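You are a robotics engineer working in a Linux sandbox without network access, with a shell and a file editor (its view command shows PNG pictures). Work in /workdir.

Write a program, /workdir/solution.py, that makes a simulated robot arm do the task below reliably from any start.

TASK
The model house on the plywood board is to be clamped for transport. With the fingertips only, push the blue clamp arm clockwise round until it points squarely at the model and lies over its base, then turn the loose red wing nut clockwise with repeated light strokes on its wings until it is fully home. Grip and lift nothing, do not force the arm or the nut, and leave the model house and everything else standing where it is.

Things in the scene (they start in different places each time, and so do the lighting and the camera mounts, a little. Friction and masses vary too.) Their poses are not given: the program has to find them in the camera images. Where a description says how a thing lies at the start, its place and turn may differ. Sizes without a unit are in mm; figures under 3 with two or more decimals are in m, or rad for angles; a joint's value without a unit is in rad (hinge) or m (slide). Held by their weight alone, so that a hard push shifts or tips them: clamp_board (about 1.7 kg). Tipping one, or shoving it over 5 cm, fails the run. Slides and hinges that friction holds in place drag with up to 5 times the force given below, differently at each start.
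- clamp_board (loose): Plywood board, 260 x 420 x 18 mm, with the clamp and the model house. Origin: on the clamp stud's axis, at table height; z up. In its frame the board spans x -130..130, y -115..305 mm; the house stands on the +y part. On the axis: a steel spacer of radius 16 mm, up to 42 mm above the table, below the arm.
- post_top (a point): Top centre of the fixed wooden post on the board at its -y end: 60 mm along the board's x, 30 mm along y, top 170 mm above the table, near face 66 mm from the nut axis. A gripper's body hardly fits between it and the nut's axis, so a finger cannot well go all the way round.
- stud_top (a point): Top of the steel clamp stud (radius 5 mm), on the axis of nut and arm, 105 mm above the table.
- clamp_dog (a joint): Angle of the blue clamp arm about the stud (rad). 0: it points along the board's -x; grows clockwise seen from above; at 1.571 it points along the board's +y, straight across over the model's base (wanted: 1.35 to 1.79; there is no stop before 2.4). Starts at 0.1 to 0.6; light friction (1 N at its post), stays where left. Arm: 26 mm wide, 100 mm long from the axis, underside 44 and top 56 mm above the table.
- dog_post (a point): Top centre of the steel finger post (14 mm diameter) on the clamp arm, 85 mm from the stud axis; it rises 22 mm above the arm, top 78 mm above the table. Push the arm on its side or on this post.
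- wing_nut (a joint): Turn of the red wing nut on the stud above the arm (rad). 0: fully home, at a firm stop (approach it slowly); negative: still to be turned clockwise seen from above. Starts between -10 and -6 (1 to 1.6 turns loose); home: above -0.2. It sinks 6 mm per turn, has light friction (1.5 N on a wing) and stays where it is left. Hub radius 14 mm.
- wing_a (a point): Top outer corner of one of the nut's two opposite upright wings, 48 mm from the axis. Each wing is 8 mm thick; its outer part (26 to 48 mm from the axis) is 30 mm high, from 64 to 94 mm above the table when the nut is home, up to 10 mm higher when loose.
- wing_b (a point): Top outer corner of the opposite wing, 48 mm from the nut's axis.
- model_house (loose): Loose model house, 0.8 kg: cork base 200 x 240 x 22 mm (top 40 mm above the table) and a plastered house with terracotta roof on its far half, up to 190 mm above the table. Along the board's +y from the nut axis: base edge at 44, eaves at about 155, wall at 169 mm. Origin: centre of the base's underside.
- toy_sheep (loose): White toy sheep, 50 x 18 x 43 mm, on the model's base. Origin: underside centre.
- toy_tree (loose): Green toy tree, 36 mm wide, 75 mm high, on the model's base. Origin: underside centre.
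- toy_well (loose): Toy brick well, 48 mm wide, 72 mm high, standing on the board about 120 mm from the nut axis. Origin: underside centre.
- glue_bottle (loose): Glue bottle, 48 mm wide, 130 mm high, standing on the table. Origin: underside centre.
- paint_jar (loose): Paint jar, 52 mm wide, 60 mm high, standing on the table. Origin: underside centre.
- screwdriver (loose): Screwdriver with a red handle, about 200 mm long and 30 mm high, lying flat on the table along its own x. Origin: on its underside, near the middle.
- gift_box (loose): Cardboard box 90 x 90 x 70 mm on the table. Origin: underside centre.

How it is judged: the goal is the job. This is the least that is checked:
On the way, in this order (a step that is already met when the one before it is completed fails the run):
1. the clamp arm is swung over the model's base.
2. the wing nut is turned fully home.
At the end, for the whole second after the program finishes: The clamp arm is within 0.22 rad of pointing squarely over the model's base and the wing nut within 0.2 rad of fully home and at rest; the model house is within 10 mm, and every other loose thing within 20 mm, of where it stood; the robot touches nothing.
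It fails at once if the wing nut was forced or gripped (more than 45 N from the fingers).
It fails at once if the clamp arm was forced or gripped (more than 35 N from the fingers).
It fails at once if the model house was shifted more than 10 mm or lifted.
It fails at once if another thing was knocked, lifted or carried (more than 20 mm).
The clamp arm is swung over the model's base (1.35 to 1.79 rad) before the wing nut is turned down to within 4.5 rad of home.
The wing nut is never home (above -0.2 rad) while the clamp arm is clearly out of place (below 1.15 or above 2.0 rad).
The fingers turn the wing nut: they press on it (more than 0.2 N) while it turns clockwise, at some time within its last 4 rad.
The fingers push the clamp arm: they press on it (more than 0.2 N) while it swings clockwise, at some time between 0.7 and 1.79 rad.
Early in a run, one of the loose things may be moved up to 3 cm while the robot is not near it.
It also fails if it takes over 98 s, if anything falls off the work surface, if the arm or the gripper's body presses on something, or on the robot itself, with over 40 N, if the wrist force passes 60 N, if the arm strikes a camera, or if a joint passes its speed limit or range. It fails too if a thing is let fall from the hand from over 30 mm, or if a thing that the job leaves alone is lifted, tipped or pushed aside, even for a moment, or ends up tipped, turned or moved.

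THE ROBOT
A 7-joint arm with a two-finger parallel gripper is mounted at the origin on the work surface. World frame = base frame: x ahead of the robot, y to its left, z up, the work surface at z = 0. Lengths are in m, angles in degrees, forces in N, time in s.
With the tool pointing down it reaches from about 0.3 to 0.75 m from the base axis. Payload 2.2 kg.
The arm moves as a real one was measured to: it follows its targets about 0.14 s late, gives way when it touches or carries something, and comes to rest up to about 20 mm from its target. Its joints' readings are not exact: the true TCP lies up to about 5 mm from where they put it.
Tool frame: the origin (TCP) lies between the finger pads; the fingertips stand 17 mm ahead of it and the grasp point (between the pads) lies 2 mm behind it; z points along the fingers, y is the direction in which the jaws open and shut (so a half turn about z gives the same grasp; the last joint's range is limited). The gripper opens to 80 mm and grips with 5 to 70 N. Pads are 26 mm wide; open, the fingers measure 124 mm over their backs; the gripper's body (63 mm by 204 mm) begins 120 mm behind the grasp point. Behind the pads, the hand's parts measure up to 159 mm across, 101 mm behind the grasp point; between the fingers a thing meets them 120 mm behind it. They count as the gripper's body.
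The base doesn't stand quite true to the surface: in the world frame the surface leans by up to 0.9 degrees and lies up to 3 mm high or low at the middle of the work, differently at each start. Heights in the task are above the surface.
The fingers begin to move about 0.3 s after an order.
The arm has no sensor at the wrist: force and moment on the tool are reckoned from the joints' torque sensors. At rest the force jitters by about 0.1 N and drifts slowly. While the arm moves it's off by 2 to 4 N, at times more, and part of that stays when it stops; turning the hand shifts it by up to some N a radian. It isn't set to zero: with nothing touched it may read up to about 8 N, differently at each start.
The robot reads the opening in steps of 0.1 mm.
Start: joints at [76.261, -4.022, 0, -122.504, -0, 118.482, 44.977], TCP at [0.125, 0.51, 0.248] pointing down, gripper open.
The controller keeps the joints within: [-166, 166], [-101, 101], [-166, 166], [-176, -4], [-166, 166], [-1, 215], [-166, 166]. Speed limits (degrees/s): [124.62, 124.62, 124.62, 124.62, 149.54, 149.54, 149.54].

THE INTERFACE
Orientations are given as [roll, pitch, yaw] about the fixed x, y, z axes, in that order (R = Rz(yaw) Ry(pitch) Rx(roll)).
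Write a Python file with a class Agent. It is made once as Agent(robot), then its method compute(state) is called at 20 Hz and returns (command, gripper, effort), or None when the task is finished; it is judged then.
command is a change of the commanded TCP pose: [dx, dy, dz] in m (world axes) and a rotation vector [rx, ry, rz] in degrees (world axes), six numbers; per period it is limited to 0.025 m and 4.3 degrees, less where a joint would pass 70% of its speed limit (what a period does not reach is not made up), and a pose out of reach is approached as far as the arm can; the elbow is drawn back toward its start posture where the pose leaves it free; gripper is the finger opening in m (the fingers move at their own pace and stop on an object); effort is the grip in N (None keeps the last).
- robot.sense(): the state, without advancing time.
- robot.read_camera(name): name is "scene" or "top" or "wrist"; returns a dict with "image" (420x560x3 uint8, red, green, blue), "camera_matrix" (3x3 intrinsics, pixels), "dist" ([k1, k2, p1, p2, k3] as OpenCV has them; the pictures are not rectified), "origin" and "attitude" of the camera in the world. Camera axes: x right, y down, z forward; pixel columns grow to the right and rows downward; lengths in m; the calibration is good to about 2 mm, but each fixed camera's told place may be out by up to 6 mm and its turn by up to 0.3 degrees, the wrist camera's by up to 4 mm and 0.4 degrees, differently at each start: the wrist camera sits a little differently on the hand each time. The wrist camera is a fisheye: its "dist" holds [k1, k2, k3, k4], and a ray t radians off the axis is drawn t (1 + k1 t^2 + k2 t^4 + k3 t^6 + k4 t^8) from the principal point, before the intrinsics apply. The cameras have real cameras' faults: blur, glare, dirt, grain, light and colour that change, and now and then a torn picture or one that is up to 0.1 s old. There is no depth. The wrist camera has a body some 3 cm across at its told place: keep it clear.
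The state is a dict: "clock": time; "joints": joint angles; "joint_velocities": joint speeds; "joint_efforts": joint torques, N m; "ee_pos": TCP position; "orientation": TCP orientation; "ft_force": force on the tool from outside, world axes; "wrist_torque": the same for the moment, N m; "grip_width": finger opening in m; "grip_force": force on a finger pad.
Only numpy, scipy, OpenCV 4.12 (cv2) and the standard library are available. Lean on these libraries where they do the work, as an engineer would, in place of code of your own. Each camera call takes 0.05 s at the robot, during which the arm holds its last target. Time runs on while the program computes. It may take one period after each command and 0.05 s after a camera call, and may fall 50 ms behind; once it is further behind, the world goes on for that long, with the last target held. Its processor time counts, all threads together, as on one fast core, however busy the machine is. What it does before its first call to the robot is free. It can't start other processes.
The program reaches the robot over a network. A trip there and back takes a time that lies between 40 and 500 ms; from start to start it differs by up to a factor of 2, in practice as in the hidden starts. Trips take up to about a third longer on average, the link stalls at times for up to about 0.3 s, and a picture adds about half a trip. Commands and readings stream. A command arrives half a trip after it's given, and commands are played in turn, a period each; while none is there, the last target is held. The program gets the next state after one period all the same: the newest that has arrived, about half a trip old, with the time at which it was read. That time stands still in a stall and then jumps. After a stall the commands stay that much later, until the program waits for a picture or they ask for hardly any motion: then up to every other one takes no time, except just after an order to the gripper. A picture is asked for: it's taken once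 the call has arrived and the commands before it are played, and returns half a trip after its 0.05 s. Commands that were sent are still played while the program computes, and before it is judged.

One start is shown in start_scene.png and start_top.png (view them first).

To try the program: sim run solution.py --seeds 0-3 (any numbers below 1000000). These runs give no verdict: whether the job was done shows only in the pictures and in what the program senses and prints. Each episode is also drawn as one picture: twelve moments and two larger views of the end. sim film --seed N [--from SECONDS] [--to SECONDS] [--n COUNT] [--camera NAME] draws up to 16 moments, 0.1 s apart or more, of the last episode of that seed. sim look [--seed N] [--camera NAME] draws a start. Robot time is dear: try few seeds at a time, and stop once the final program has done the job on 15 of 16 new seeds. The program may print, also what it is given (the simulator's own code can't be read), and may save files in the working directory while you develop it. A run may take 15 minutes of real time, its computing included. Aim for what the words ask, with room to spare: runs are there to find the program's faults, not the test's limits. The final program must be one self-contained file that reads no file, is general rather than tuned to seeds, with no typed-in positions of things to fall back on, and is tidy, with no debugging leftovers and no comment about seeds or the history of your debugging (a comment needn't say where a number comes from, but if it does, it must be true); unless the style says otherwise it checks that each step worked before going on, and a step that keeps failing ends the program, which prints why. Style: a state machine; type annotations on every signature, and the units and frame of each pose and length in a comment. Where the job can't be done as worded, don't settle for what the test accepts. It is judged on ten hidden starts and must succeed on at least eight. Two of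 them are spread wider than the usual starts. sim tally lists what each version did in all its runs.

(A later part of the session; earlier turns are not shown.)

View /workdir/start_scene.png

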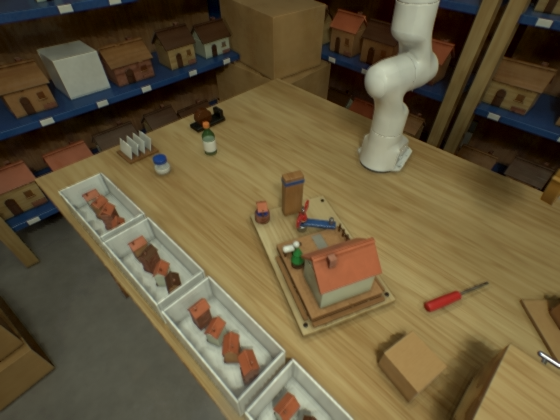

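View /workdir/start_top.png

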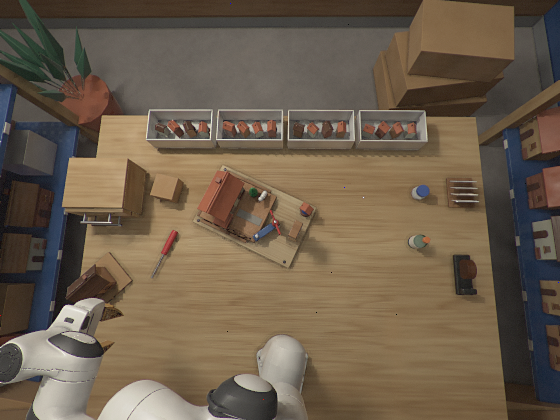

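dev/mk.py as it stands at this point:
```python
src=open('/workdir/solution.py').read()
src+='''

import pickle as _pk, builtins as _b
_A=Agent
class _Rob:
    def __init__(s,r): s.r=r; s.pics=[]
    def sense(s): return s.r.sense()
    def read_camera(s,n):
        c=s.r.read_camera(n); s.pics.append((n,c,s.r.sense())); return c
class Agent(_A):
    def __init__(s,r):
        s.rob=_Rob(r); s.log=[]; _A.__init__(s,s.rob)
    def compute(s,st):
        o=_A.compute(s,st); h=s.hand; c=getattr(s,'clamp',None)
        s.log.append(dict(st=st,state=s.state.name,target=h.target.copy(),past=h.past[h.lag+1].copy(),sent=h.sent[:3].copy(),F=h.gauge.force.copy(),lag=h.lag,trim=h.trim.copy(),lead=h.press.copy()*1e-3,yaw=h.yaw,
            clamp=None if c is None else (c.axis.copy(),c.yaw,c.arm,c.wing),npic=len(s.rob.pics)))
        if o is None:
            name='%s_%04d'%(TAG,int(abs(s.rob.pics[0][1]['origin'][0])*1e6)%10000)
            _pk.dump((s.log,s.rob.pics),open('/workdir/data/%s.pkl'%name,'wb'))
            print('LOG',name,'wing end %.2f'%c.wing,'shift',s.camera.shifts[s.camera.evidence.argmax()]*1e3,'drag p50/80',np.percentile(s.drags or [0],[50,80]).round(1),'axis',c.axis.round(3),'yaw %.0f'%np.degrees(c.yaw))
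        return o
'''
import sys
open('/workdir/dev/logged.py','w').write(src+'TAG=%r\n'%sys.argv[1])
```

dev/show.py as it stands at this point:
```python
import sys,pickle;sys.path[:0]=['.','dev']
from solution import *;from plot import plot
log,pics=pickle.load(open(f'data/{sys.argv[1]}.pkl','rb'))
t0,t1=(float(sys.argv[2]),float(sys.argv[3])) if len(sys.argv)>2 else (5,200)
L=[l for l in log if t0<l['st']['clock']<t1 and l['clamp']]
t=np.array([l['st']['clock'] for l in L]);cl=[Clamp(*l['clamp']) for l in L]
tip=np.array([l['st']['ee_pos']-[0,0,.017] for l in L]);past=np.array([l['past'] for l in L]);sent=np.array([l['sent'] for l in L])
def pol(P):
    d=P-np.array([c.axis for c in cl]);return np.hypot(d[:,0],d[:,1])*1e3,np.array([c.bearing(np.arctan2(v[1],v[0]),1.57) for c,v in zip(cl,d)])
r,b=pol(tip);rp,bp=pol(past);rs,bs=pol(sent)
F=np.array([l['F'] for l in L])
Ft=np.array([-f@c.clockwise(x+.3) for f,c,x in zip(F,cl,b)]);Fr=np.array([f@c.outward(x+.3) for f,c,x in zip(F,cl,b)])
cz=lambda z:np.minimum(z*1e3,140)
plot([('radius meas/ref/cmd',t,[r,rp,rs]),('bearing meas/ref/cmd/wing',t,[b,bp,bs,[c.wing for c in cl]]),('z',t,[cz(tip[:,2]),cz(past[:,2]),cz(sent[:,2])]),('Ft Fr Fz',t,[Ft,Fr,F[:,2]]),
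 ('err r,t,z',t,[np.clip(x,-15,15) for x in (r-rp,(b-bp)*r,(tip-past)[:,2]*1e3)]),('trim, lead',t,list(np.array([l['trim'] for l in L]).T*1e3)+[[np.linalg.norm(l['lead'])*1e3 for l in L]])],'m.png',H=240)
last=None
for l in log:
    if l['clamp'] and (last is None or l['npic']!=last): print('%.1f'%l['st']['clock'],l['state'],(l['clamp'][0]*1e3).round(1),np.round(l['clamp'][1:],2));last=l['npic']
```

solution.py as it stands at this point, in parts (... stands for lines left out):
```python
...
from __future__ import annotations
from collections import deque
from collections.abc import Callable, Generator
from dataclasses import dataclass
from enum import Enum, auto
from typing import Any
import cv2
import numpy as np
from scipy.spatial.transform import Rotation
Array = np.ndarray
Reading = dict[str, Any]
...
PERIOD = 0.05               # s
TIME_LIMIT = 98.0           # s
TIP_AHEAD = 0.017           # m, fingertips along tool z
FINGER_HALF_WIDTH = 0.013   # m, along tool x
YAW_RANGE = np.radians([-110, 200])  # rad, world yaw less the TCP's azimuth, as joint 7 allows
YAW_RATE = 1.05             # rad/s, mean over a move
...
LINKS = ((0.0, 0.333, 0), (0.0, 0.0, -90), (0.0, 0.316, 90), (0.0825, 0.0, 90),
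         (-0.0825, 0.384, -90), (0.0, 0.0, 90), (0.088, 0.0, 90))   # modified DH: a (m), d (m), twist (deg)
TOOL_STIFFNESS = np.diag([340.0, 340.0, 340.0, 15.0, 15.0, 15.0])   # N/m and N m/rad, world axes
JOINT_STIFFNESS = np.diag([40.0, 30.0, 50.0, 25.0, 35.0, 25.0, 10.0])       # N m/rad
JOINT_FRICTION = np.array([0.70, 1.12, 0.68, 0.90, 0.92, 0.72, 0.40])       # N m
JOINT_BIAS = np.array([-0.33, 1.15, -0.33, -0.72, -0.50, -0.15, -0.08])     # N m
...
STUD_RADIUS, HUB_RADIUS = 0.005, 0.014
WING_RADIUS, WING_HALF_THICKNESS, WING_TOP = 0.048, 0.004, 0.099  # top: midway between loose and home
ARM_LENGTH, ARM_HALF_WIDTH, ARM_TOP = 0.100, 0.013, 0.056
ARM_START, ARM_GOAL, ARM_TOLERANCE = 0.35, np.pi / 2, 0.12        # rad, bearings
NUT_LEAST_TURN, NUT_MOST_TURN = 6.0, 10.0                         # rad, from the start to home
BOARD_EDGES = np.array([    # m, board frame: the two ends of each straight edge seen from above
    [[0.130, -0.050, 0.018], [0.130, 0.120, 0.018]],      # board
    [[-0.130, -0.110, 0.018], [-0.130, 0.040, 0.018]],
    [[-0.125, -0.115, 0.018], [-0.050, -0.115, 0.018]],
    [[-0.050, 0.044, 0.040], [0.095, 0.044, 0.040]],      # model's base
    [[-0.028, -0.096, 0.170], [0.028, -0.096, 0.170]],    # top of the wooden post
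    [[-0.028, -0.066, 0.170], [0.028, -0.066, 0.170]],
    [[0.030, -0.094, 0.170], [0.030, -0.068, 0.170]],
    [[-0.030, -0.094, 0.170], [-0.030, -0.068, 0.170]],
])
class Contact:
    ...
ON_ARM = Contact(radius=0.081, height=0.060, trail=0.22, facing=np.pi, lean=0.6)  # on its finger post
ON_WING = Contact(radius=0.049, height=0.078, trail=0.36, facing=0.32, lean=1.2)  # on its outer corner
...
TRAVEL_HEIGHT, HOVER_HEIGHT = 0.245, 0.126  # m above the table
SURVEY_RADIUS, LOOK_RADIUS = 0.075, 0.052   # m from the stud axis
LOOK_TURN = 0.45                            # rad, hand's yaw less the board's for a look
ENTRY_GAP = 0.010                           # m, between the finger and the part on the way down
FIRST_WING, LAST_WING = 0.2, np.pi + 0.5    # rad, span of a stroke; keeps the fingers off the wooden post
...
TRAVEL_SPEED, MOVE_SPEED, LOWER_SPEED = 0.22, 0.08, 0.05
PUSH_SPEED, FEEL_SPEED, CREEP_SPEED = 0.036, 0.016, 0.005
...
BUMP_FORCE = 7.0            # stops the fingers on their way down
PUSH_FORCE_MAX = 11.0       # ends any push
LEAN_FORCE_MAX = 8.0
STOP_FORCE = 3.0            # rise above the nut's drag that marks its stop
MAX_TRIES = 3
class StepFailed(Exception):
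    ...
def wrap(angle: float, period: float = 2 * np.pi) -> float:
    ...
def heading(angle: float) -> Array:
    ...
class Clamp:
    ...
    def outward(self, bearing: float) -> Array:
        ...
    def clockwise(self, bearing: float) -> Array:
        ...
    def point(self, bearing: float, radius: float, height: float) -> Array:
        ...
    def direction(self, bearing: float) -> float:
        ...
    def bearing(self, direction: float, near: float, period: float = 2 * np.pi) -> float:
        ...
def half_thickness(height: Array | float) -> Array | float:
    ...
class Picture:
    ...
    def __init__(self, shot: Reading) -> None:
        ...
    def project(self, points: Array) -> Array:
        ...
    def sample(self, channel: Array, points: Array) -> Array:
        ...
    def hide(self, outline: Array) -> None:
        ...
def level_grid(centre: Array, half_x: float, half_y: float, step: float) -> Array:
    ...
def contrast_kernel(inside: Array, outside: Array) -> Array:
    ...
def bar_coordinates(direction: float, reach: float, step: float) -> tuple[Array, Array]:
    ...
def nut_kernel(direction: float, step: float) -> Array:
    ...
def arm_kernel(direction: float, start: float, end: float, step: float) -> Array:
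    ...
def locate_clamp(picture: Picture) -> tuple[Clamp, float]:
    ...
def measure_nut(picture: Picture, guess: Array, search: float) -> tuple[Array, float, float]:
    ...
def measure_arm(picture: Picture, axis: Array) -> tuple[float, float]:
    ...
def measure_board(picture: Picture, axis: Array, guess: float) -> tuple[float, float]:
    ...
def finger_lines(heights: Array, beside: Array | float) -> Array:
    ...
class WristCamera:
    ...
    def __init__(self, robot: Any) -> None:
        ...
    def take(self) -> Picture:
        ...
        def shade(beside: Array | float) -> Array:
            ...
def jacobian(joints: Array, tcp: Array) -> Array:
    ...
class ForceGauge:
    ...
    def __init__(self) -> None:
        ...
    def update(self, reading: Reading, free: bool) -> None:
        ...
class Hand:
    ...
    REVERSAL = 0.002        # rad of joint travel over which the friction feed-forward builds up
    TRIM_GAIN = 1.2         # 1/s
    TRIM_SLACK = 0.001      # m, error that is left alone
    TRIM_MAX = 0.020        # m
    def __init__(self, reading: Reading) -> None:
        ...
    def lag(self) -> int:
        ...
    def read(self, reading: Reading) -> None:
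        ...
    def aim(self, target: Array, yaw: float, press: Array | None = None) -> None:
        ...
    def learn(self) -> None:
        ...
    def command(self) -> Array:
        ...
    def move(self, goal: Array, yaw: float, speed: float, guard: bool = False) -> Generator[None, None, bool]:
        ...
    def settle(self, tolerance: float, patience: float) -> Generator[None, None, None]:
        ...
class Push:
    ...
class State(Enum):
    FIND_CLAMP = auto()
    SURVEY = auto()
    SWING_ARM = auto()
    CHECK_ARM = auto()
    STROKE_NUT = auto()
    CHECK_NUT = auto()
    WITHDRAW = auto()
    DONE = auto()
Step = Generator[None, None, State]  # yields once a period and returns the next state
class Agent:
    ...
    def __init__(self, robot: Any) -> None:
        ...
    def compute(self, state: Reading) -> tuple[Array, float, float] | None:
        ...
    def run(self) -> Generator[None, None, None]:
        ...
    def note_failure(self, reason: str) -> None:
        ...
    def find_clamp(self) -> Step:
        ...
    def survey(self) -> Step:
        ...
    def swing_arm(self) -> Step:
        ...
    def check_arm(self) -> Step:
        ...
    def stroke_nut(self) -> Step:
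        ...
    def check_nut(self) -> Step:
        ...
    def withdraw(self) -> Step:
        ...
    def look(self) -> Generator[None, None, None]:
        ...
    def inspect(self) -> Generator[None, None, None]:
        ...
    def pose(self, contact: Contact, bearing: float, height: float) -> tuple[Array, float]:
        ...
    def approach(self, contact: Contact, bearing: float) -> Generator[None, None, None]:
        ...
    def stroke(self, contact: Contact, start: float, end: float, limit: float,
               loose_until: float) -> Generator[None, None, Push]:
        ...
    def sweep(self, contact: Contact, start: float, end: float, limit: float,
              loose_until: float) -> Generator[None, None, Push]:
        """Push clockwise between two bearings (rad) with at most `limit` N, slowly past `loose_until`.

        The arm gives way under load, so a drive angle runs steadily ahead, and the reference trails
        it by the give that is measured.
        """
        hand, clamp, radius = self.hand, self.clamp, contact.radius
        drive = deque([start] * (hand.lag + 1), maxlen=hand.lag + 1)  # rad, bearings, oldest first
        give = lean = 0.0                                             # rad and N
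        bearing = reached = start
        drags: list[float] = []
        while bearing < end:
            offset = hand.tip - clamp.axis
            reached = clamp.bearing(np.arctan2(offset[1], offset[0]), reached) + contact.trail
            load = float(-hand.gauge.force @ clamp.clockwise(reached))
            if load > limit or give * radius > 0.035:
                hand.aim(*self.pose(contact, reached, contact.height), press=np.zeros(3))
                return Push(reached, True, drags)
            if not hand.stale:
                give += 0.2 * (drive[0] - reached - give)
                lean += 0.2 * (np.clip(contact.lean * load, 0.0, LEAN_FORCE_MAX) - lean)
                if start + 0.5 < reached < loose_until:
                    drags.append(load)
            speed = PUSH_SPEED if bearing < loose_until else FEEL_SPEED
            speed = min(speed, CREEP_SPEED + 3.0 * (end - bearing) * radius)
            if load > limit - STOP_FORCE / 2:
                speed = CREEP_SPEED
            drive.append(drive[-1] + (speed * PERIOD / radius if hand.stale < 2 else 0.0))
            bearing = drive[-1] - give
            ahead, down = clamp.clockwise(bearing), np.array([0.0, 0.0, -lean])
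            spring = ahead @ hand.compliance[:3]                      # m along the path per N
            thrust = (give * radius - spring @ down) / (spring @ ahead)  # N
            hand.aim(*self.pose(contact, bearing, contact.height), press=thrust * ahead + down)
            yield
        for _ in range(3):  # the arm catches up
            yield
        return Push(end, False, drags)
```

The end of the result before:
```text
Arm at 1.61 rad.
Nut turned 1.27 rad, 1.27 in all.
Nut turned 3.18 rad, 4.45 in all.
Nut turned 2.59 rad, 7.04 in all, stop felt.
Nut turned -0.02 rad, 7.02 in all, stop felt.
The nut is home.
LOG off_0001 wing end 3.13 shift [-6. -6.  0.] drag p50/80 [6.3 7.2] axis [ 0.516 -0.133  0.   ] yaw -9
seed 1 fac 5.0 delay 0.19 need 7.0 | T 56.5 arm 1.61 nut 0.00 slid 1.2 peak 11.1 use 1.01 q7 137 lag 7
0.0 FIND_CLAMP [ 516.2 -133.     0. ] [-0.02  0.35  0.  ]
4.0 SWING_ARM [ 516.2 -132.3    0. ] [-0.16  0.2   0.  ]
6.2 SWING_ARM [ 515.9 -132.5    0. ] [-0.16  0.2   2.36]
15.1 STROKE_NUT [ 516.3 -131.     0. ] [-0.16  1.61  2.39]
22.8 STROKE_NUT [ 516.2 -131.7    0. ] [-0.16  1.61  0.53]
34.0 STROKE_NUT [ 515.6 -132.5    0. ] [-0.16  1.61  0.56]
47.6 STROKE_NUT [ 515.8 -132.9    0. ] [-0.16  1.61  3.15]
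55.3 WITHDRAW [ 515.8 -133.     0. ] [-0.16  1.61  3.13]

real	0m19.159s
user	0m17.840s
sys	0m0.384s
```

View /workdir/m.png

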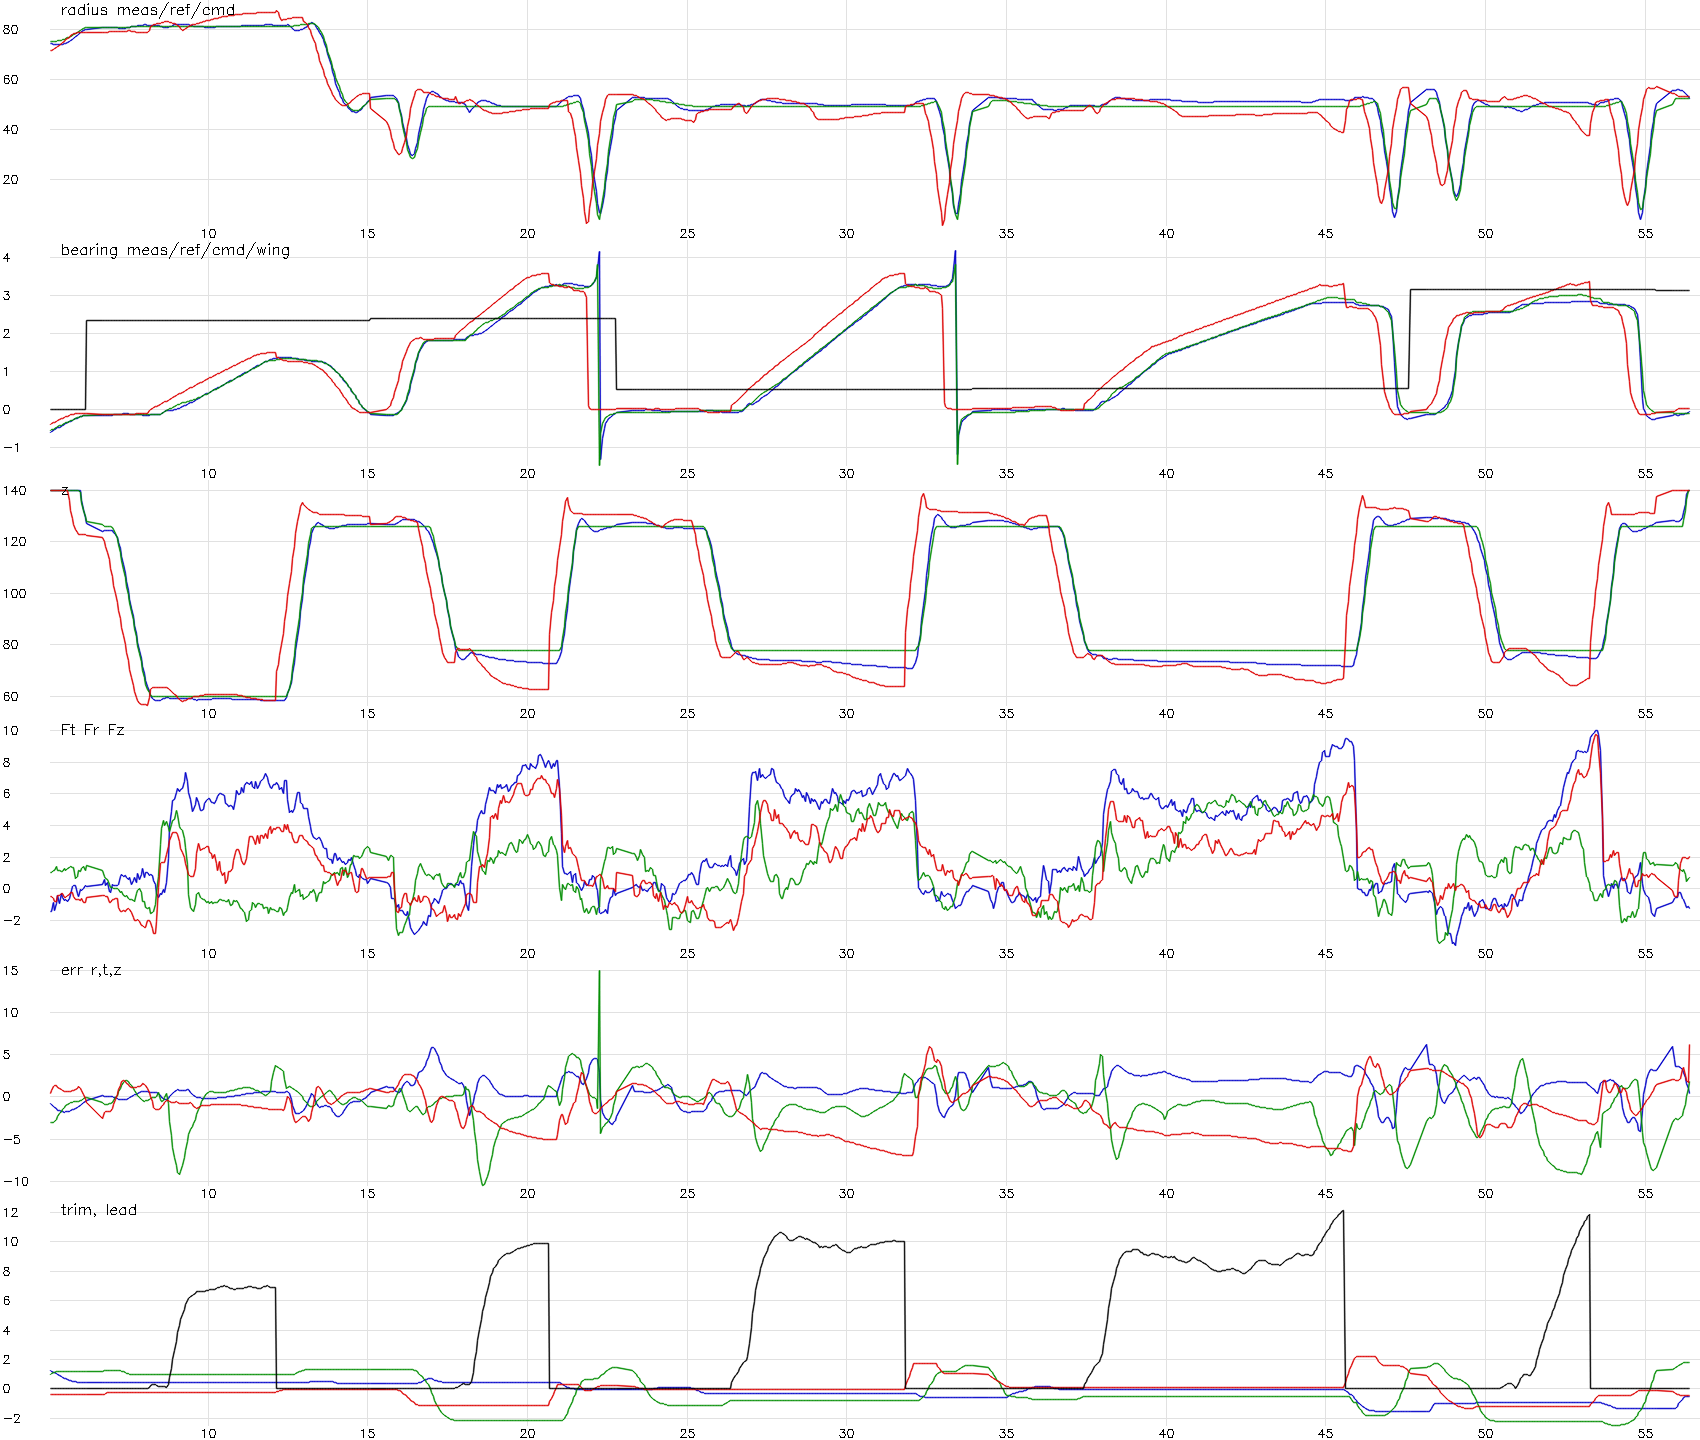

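```bash
cd /workdir; python3 dev/mk.py b; sim run dev/logged.py --seeds 1;  python3 dev/show.py b_5568
```

View /workdir/m.png

```text
seed 1: ran (59.95 s, 1.02 s of it while the program computed)
  peaks (forces smoothed over 0.04 s; joint_speed as a share of its limit): {'wrist_N': 8.83, 'joint_speed': 0.56}
  printed:
    Arm at 1.54 rad.
    Nut turned 2.34 rad, 2.34 in all.
    Nut turned 3.14 rad, 5.48 in all.
    Nut turned 2.65 rad, 8.13 in all, stop felt.
    Nut turned 0.00 rad, 8.13 in all, stop felt.
    The nut is home.
    LOG b_5568 wing end 3.13 shift [0.5 2.  0. ] drag p50/80 [2.1 2.4] axis [0.529 0.116 0.   ] yaw 31
seed 1 drawn, picture: /workdir/pics/film_7_1.png
1 run
0.0 FIND_CLAMP [528. 124.   0.] [0.52 0.35 0.  ]
3.2 SWING_ARM [530. 116.   0.] [0.55 0.34 0.  ]
5.5 SWING_ARM [531. 115.   0.] [0.55 0.35 1.25]
14.4 STROKE_NUT [531. 116.   0.] [0.55 1.54 1.28]
23.4 STROKE_NUT [530. 116.   0.] [0.55 1.54 0.48]
34.1 STROKE_NUT [530. 117.   0.] [0.55 1.54 0.48]
49.1 STROKE_NUT [529. 116.   0.] [0.55 1.56 3.13]
57.3 WITHDRAW [529. 116.   0.] [0.55 1.56 3.13]
```

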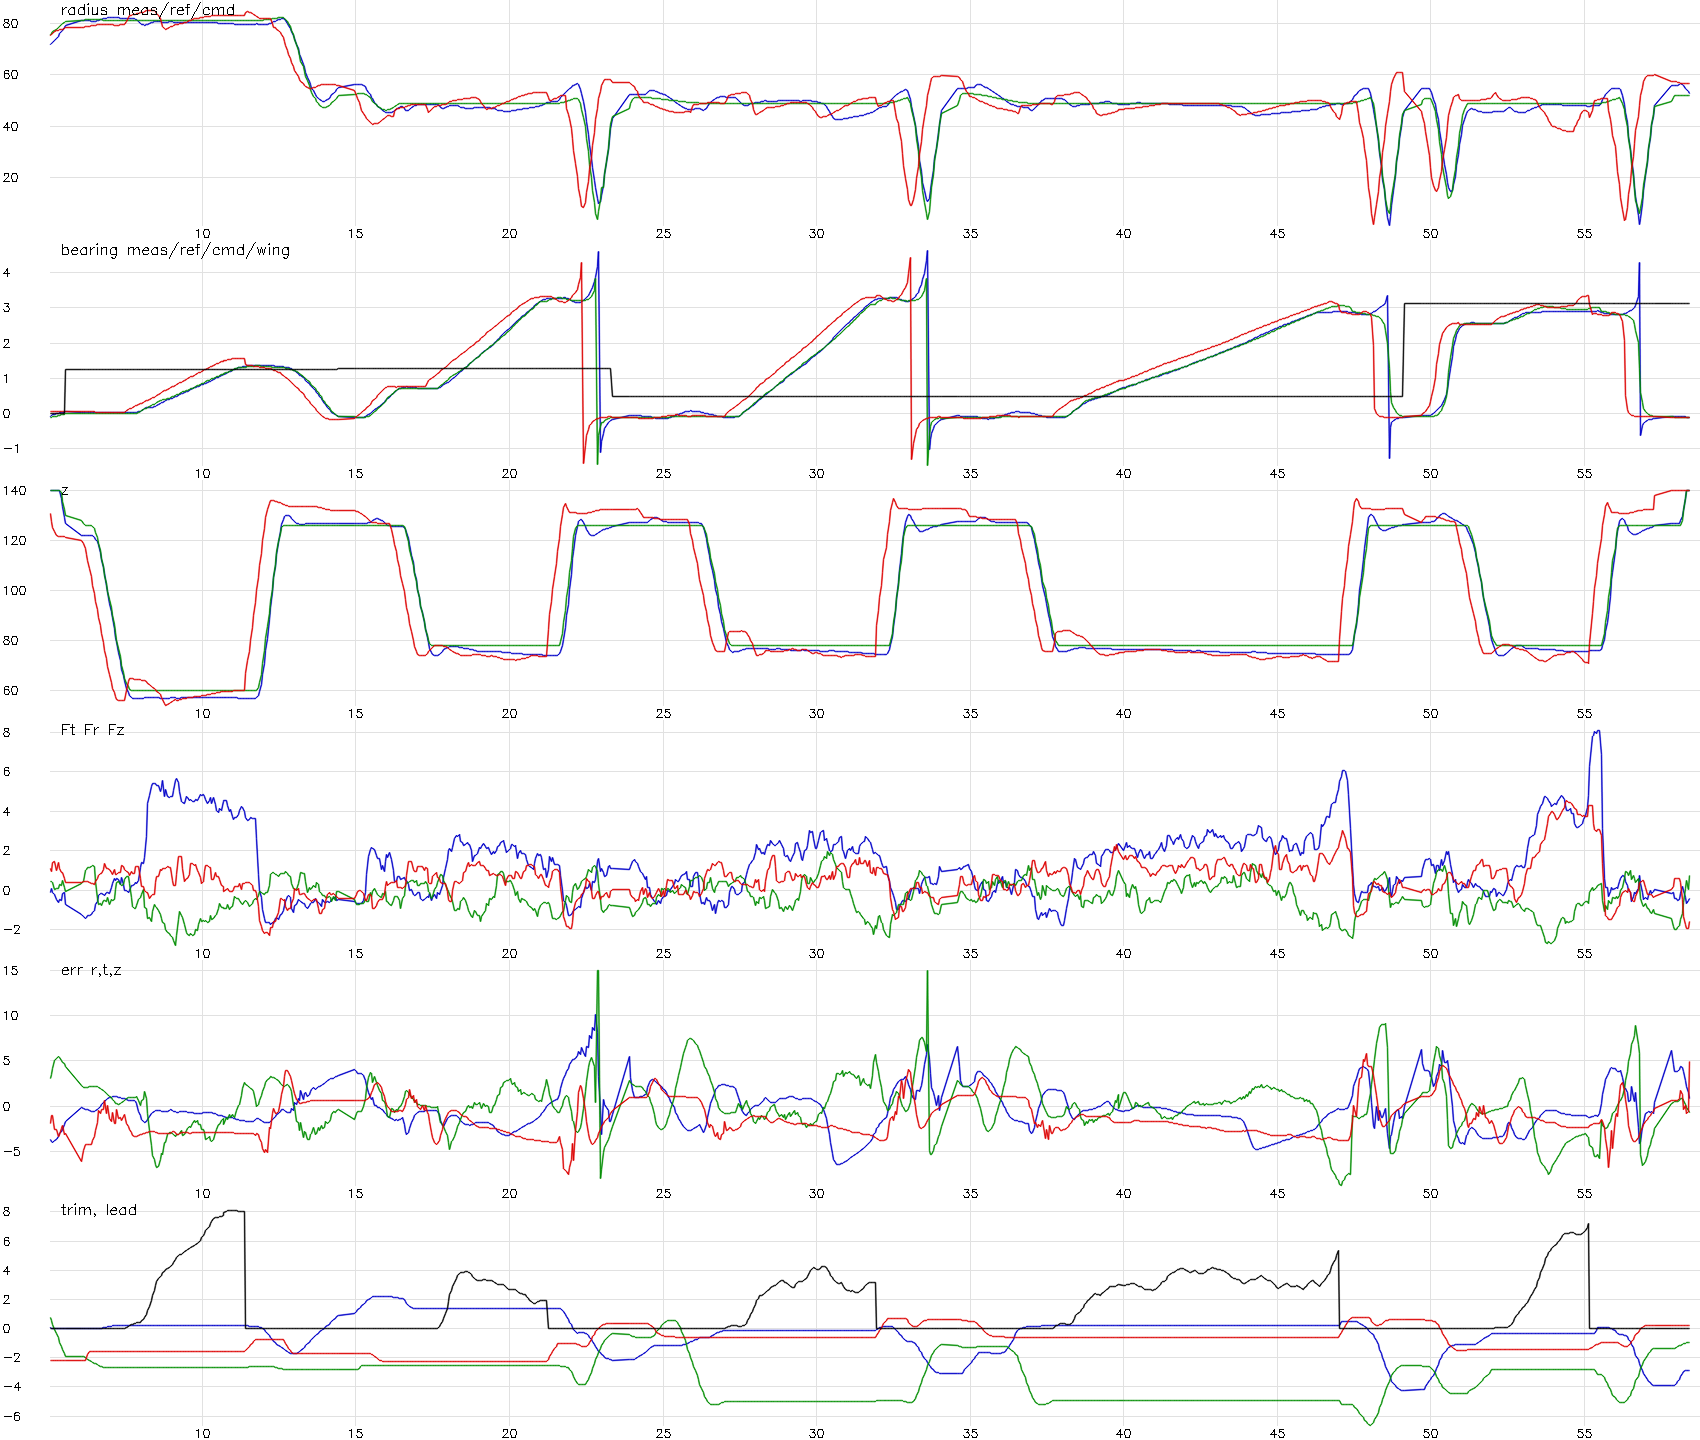

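```bash
cd /workdir; python3 - <<'E'
s=open('solution.py').read()
s=s.replace('''            bearing = drive[-1] - give
''','''            bearing = max(bearing, drive[-1] - give)
''')
s=s.replace('''            thrust = (give * radius - spring @ down) / (spring @ ahead)  # N
            hand.aim(*self.pose(contact, bearing, contact.height), press=thrust * ahead + down)''','''            thrust = ((drive[-1] - bearing) * radius - spring @ down) / (spring @ ahead)  # N
            hand.aim(*self.pose(contact, bearing, height), press=thrust * ahead + down)''')
s=s.replace('''                give += 0.2 * (drive[0] - reached - give)
''','''                give += 0.2 * (drive[0] - reached - give)
                height += 0.1 * (np.clip(hand.tip[2], contact.height - 0.005, height) - height)
''')
s=s.replace('''        bearing = reached = start
''','''        height = contact.height                                       # m, sinks with the nut
        bearing = reached = start
''')
s=s.replace("hand.aim(*self.pose(contact, reached, contact.height), press=np.zeros(3))","hand.aim(*self.pose(contact, reached, height), press=np.zeros(3))")
open('solution.py','w').write(s)
E
python3 dev/mk.py c; sim run dev/logged.py --seeds 2-5
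```

```text
seed 2: ran (57.26 s, 0.98 s of it while the program computed)
  peaks (forces smoothed over 0.04 s; joint_speed as a share of its limit): {'wrist_N': 6.78, 'joint_speed': 0.54}
  printed:
    Arm at 1.54 rad.
    Nut turned 0.91 rad, 0.91 in all.
    Nut turned 2.93 rad, 3.84 in all.
    Nut turned 2.69 rad, 6.53 in all, stop felt.
    Nut turned 0.00 rad, 6.53 in all, stop felt.
    The nut is home.
    LOG c_4672 wing end 3.13 shift [ 1.5 -0.5  0. ] drag p50/80 [2.3 2.7] axis [ 0.434 -0.183  0.   ] yaw -51
seed 3: ran (54.97 s, 1.02 s of it while the program computed)
  peaks (forces smoothed over 0.04 s; joint_speed as a share of its limit): {'wrist_N': 9.44, 'joint_speed': 0.55}
  printed:
    Arm at 1.57 rad.
    Nut turned 1.40 rad, 1.40 in all.
    Nut turned 3.07 rad, 4.47 in all.
    Nut turned 2.65 rad, 7.12 in all, stop felt.
    Nut turned 0.00 rad, 7.12 in all, stop felt.
    The nut is home.
    LOG c_7916 wing end 3.14 shift [ 0.  -1.5  0. ] drag p50/80 [2.2 2.4] axis [ 0.593 -0.175  0.   ] yaw 16
seed 4: ran (57.91 s, 0.92 s of it while the program computed)
  peaks (forces smoothed over 0.04 s; joint_speed as a share of its limit): {'wrist_N': 8.94, 'joint_speed': 0.56}
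  printed:
    Arm at 1.59 rad.
    Nut turned 2.27 rad, 2.27 in all.
    Nut turned 3.00 rad, 5.27 in all.
    Nut turned 2.62 rad, 7.89 in all, stop felt.
    Nut turned 0.00 rad, 7.89 in all, stop felt.
    The nut is home.
    LOG c_8001 wing end 3.15 shift [-3.  -0.5  0. ] drag p50/80 [2.4 2.7] axis [ 0.448 -0.189  0.   ] yaw -34
seed 5: ran (68.51 s, 1.26 s of it while the program computed)
  peaks (forces smoothed over 0.04 s; joint_speed as a share of its limit): {'wrist_N': 7.63, 'joint_speed': 0.55}
  printed:
    Arm at 1.57 rad.
    Nut turned 0.56 rad, 0.56 in all.
    Nut turned 3.07 rad, 3.63 in all.
    Nut turned 3.21 rad, 6.84 in all.
    Nut turned 2.55 rad, 9.39 in all, stop felt.
    Nut turned 0.00 rad, 9.39 in all, stop felt.
    The nut is home.
    LOG c_4336 wing end 3.14 shift [-4.5 -1.5  0. ] drag p50/80 [2.3 2.6] axis [0.569 0.064 0.   ] yaw -2
seed 2 drawn, picture: /workdir/pics/film_11_2.png
seed 3 drawn, picture: /workdir/pics/film_11_3.png
seed 4 drawn, picture: /workdir/pics/film_11_4.png
seed 5 drawn, picture: /workdir/pics/film_11_5.png
4 run
```

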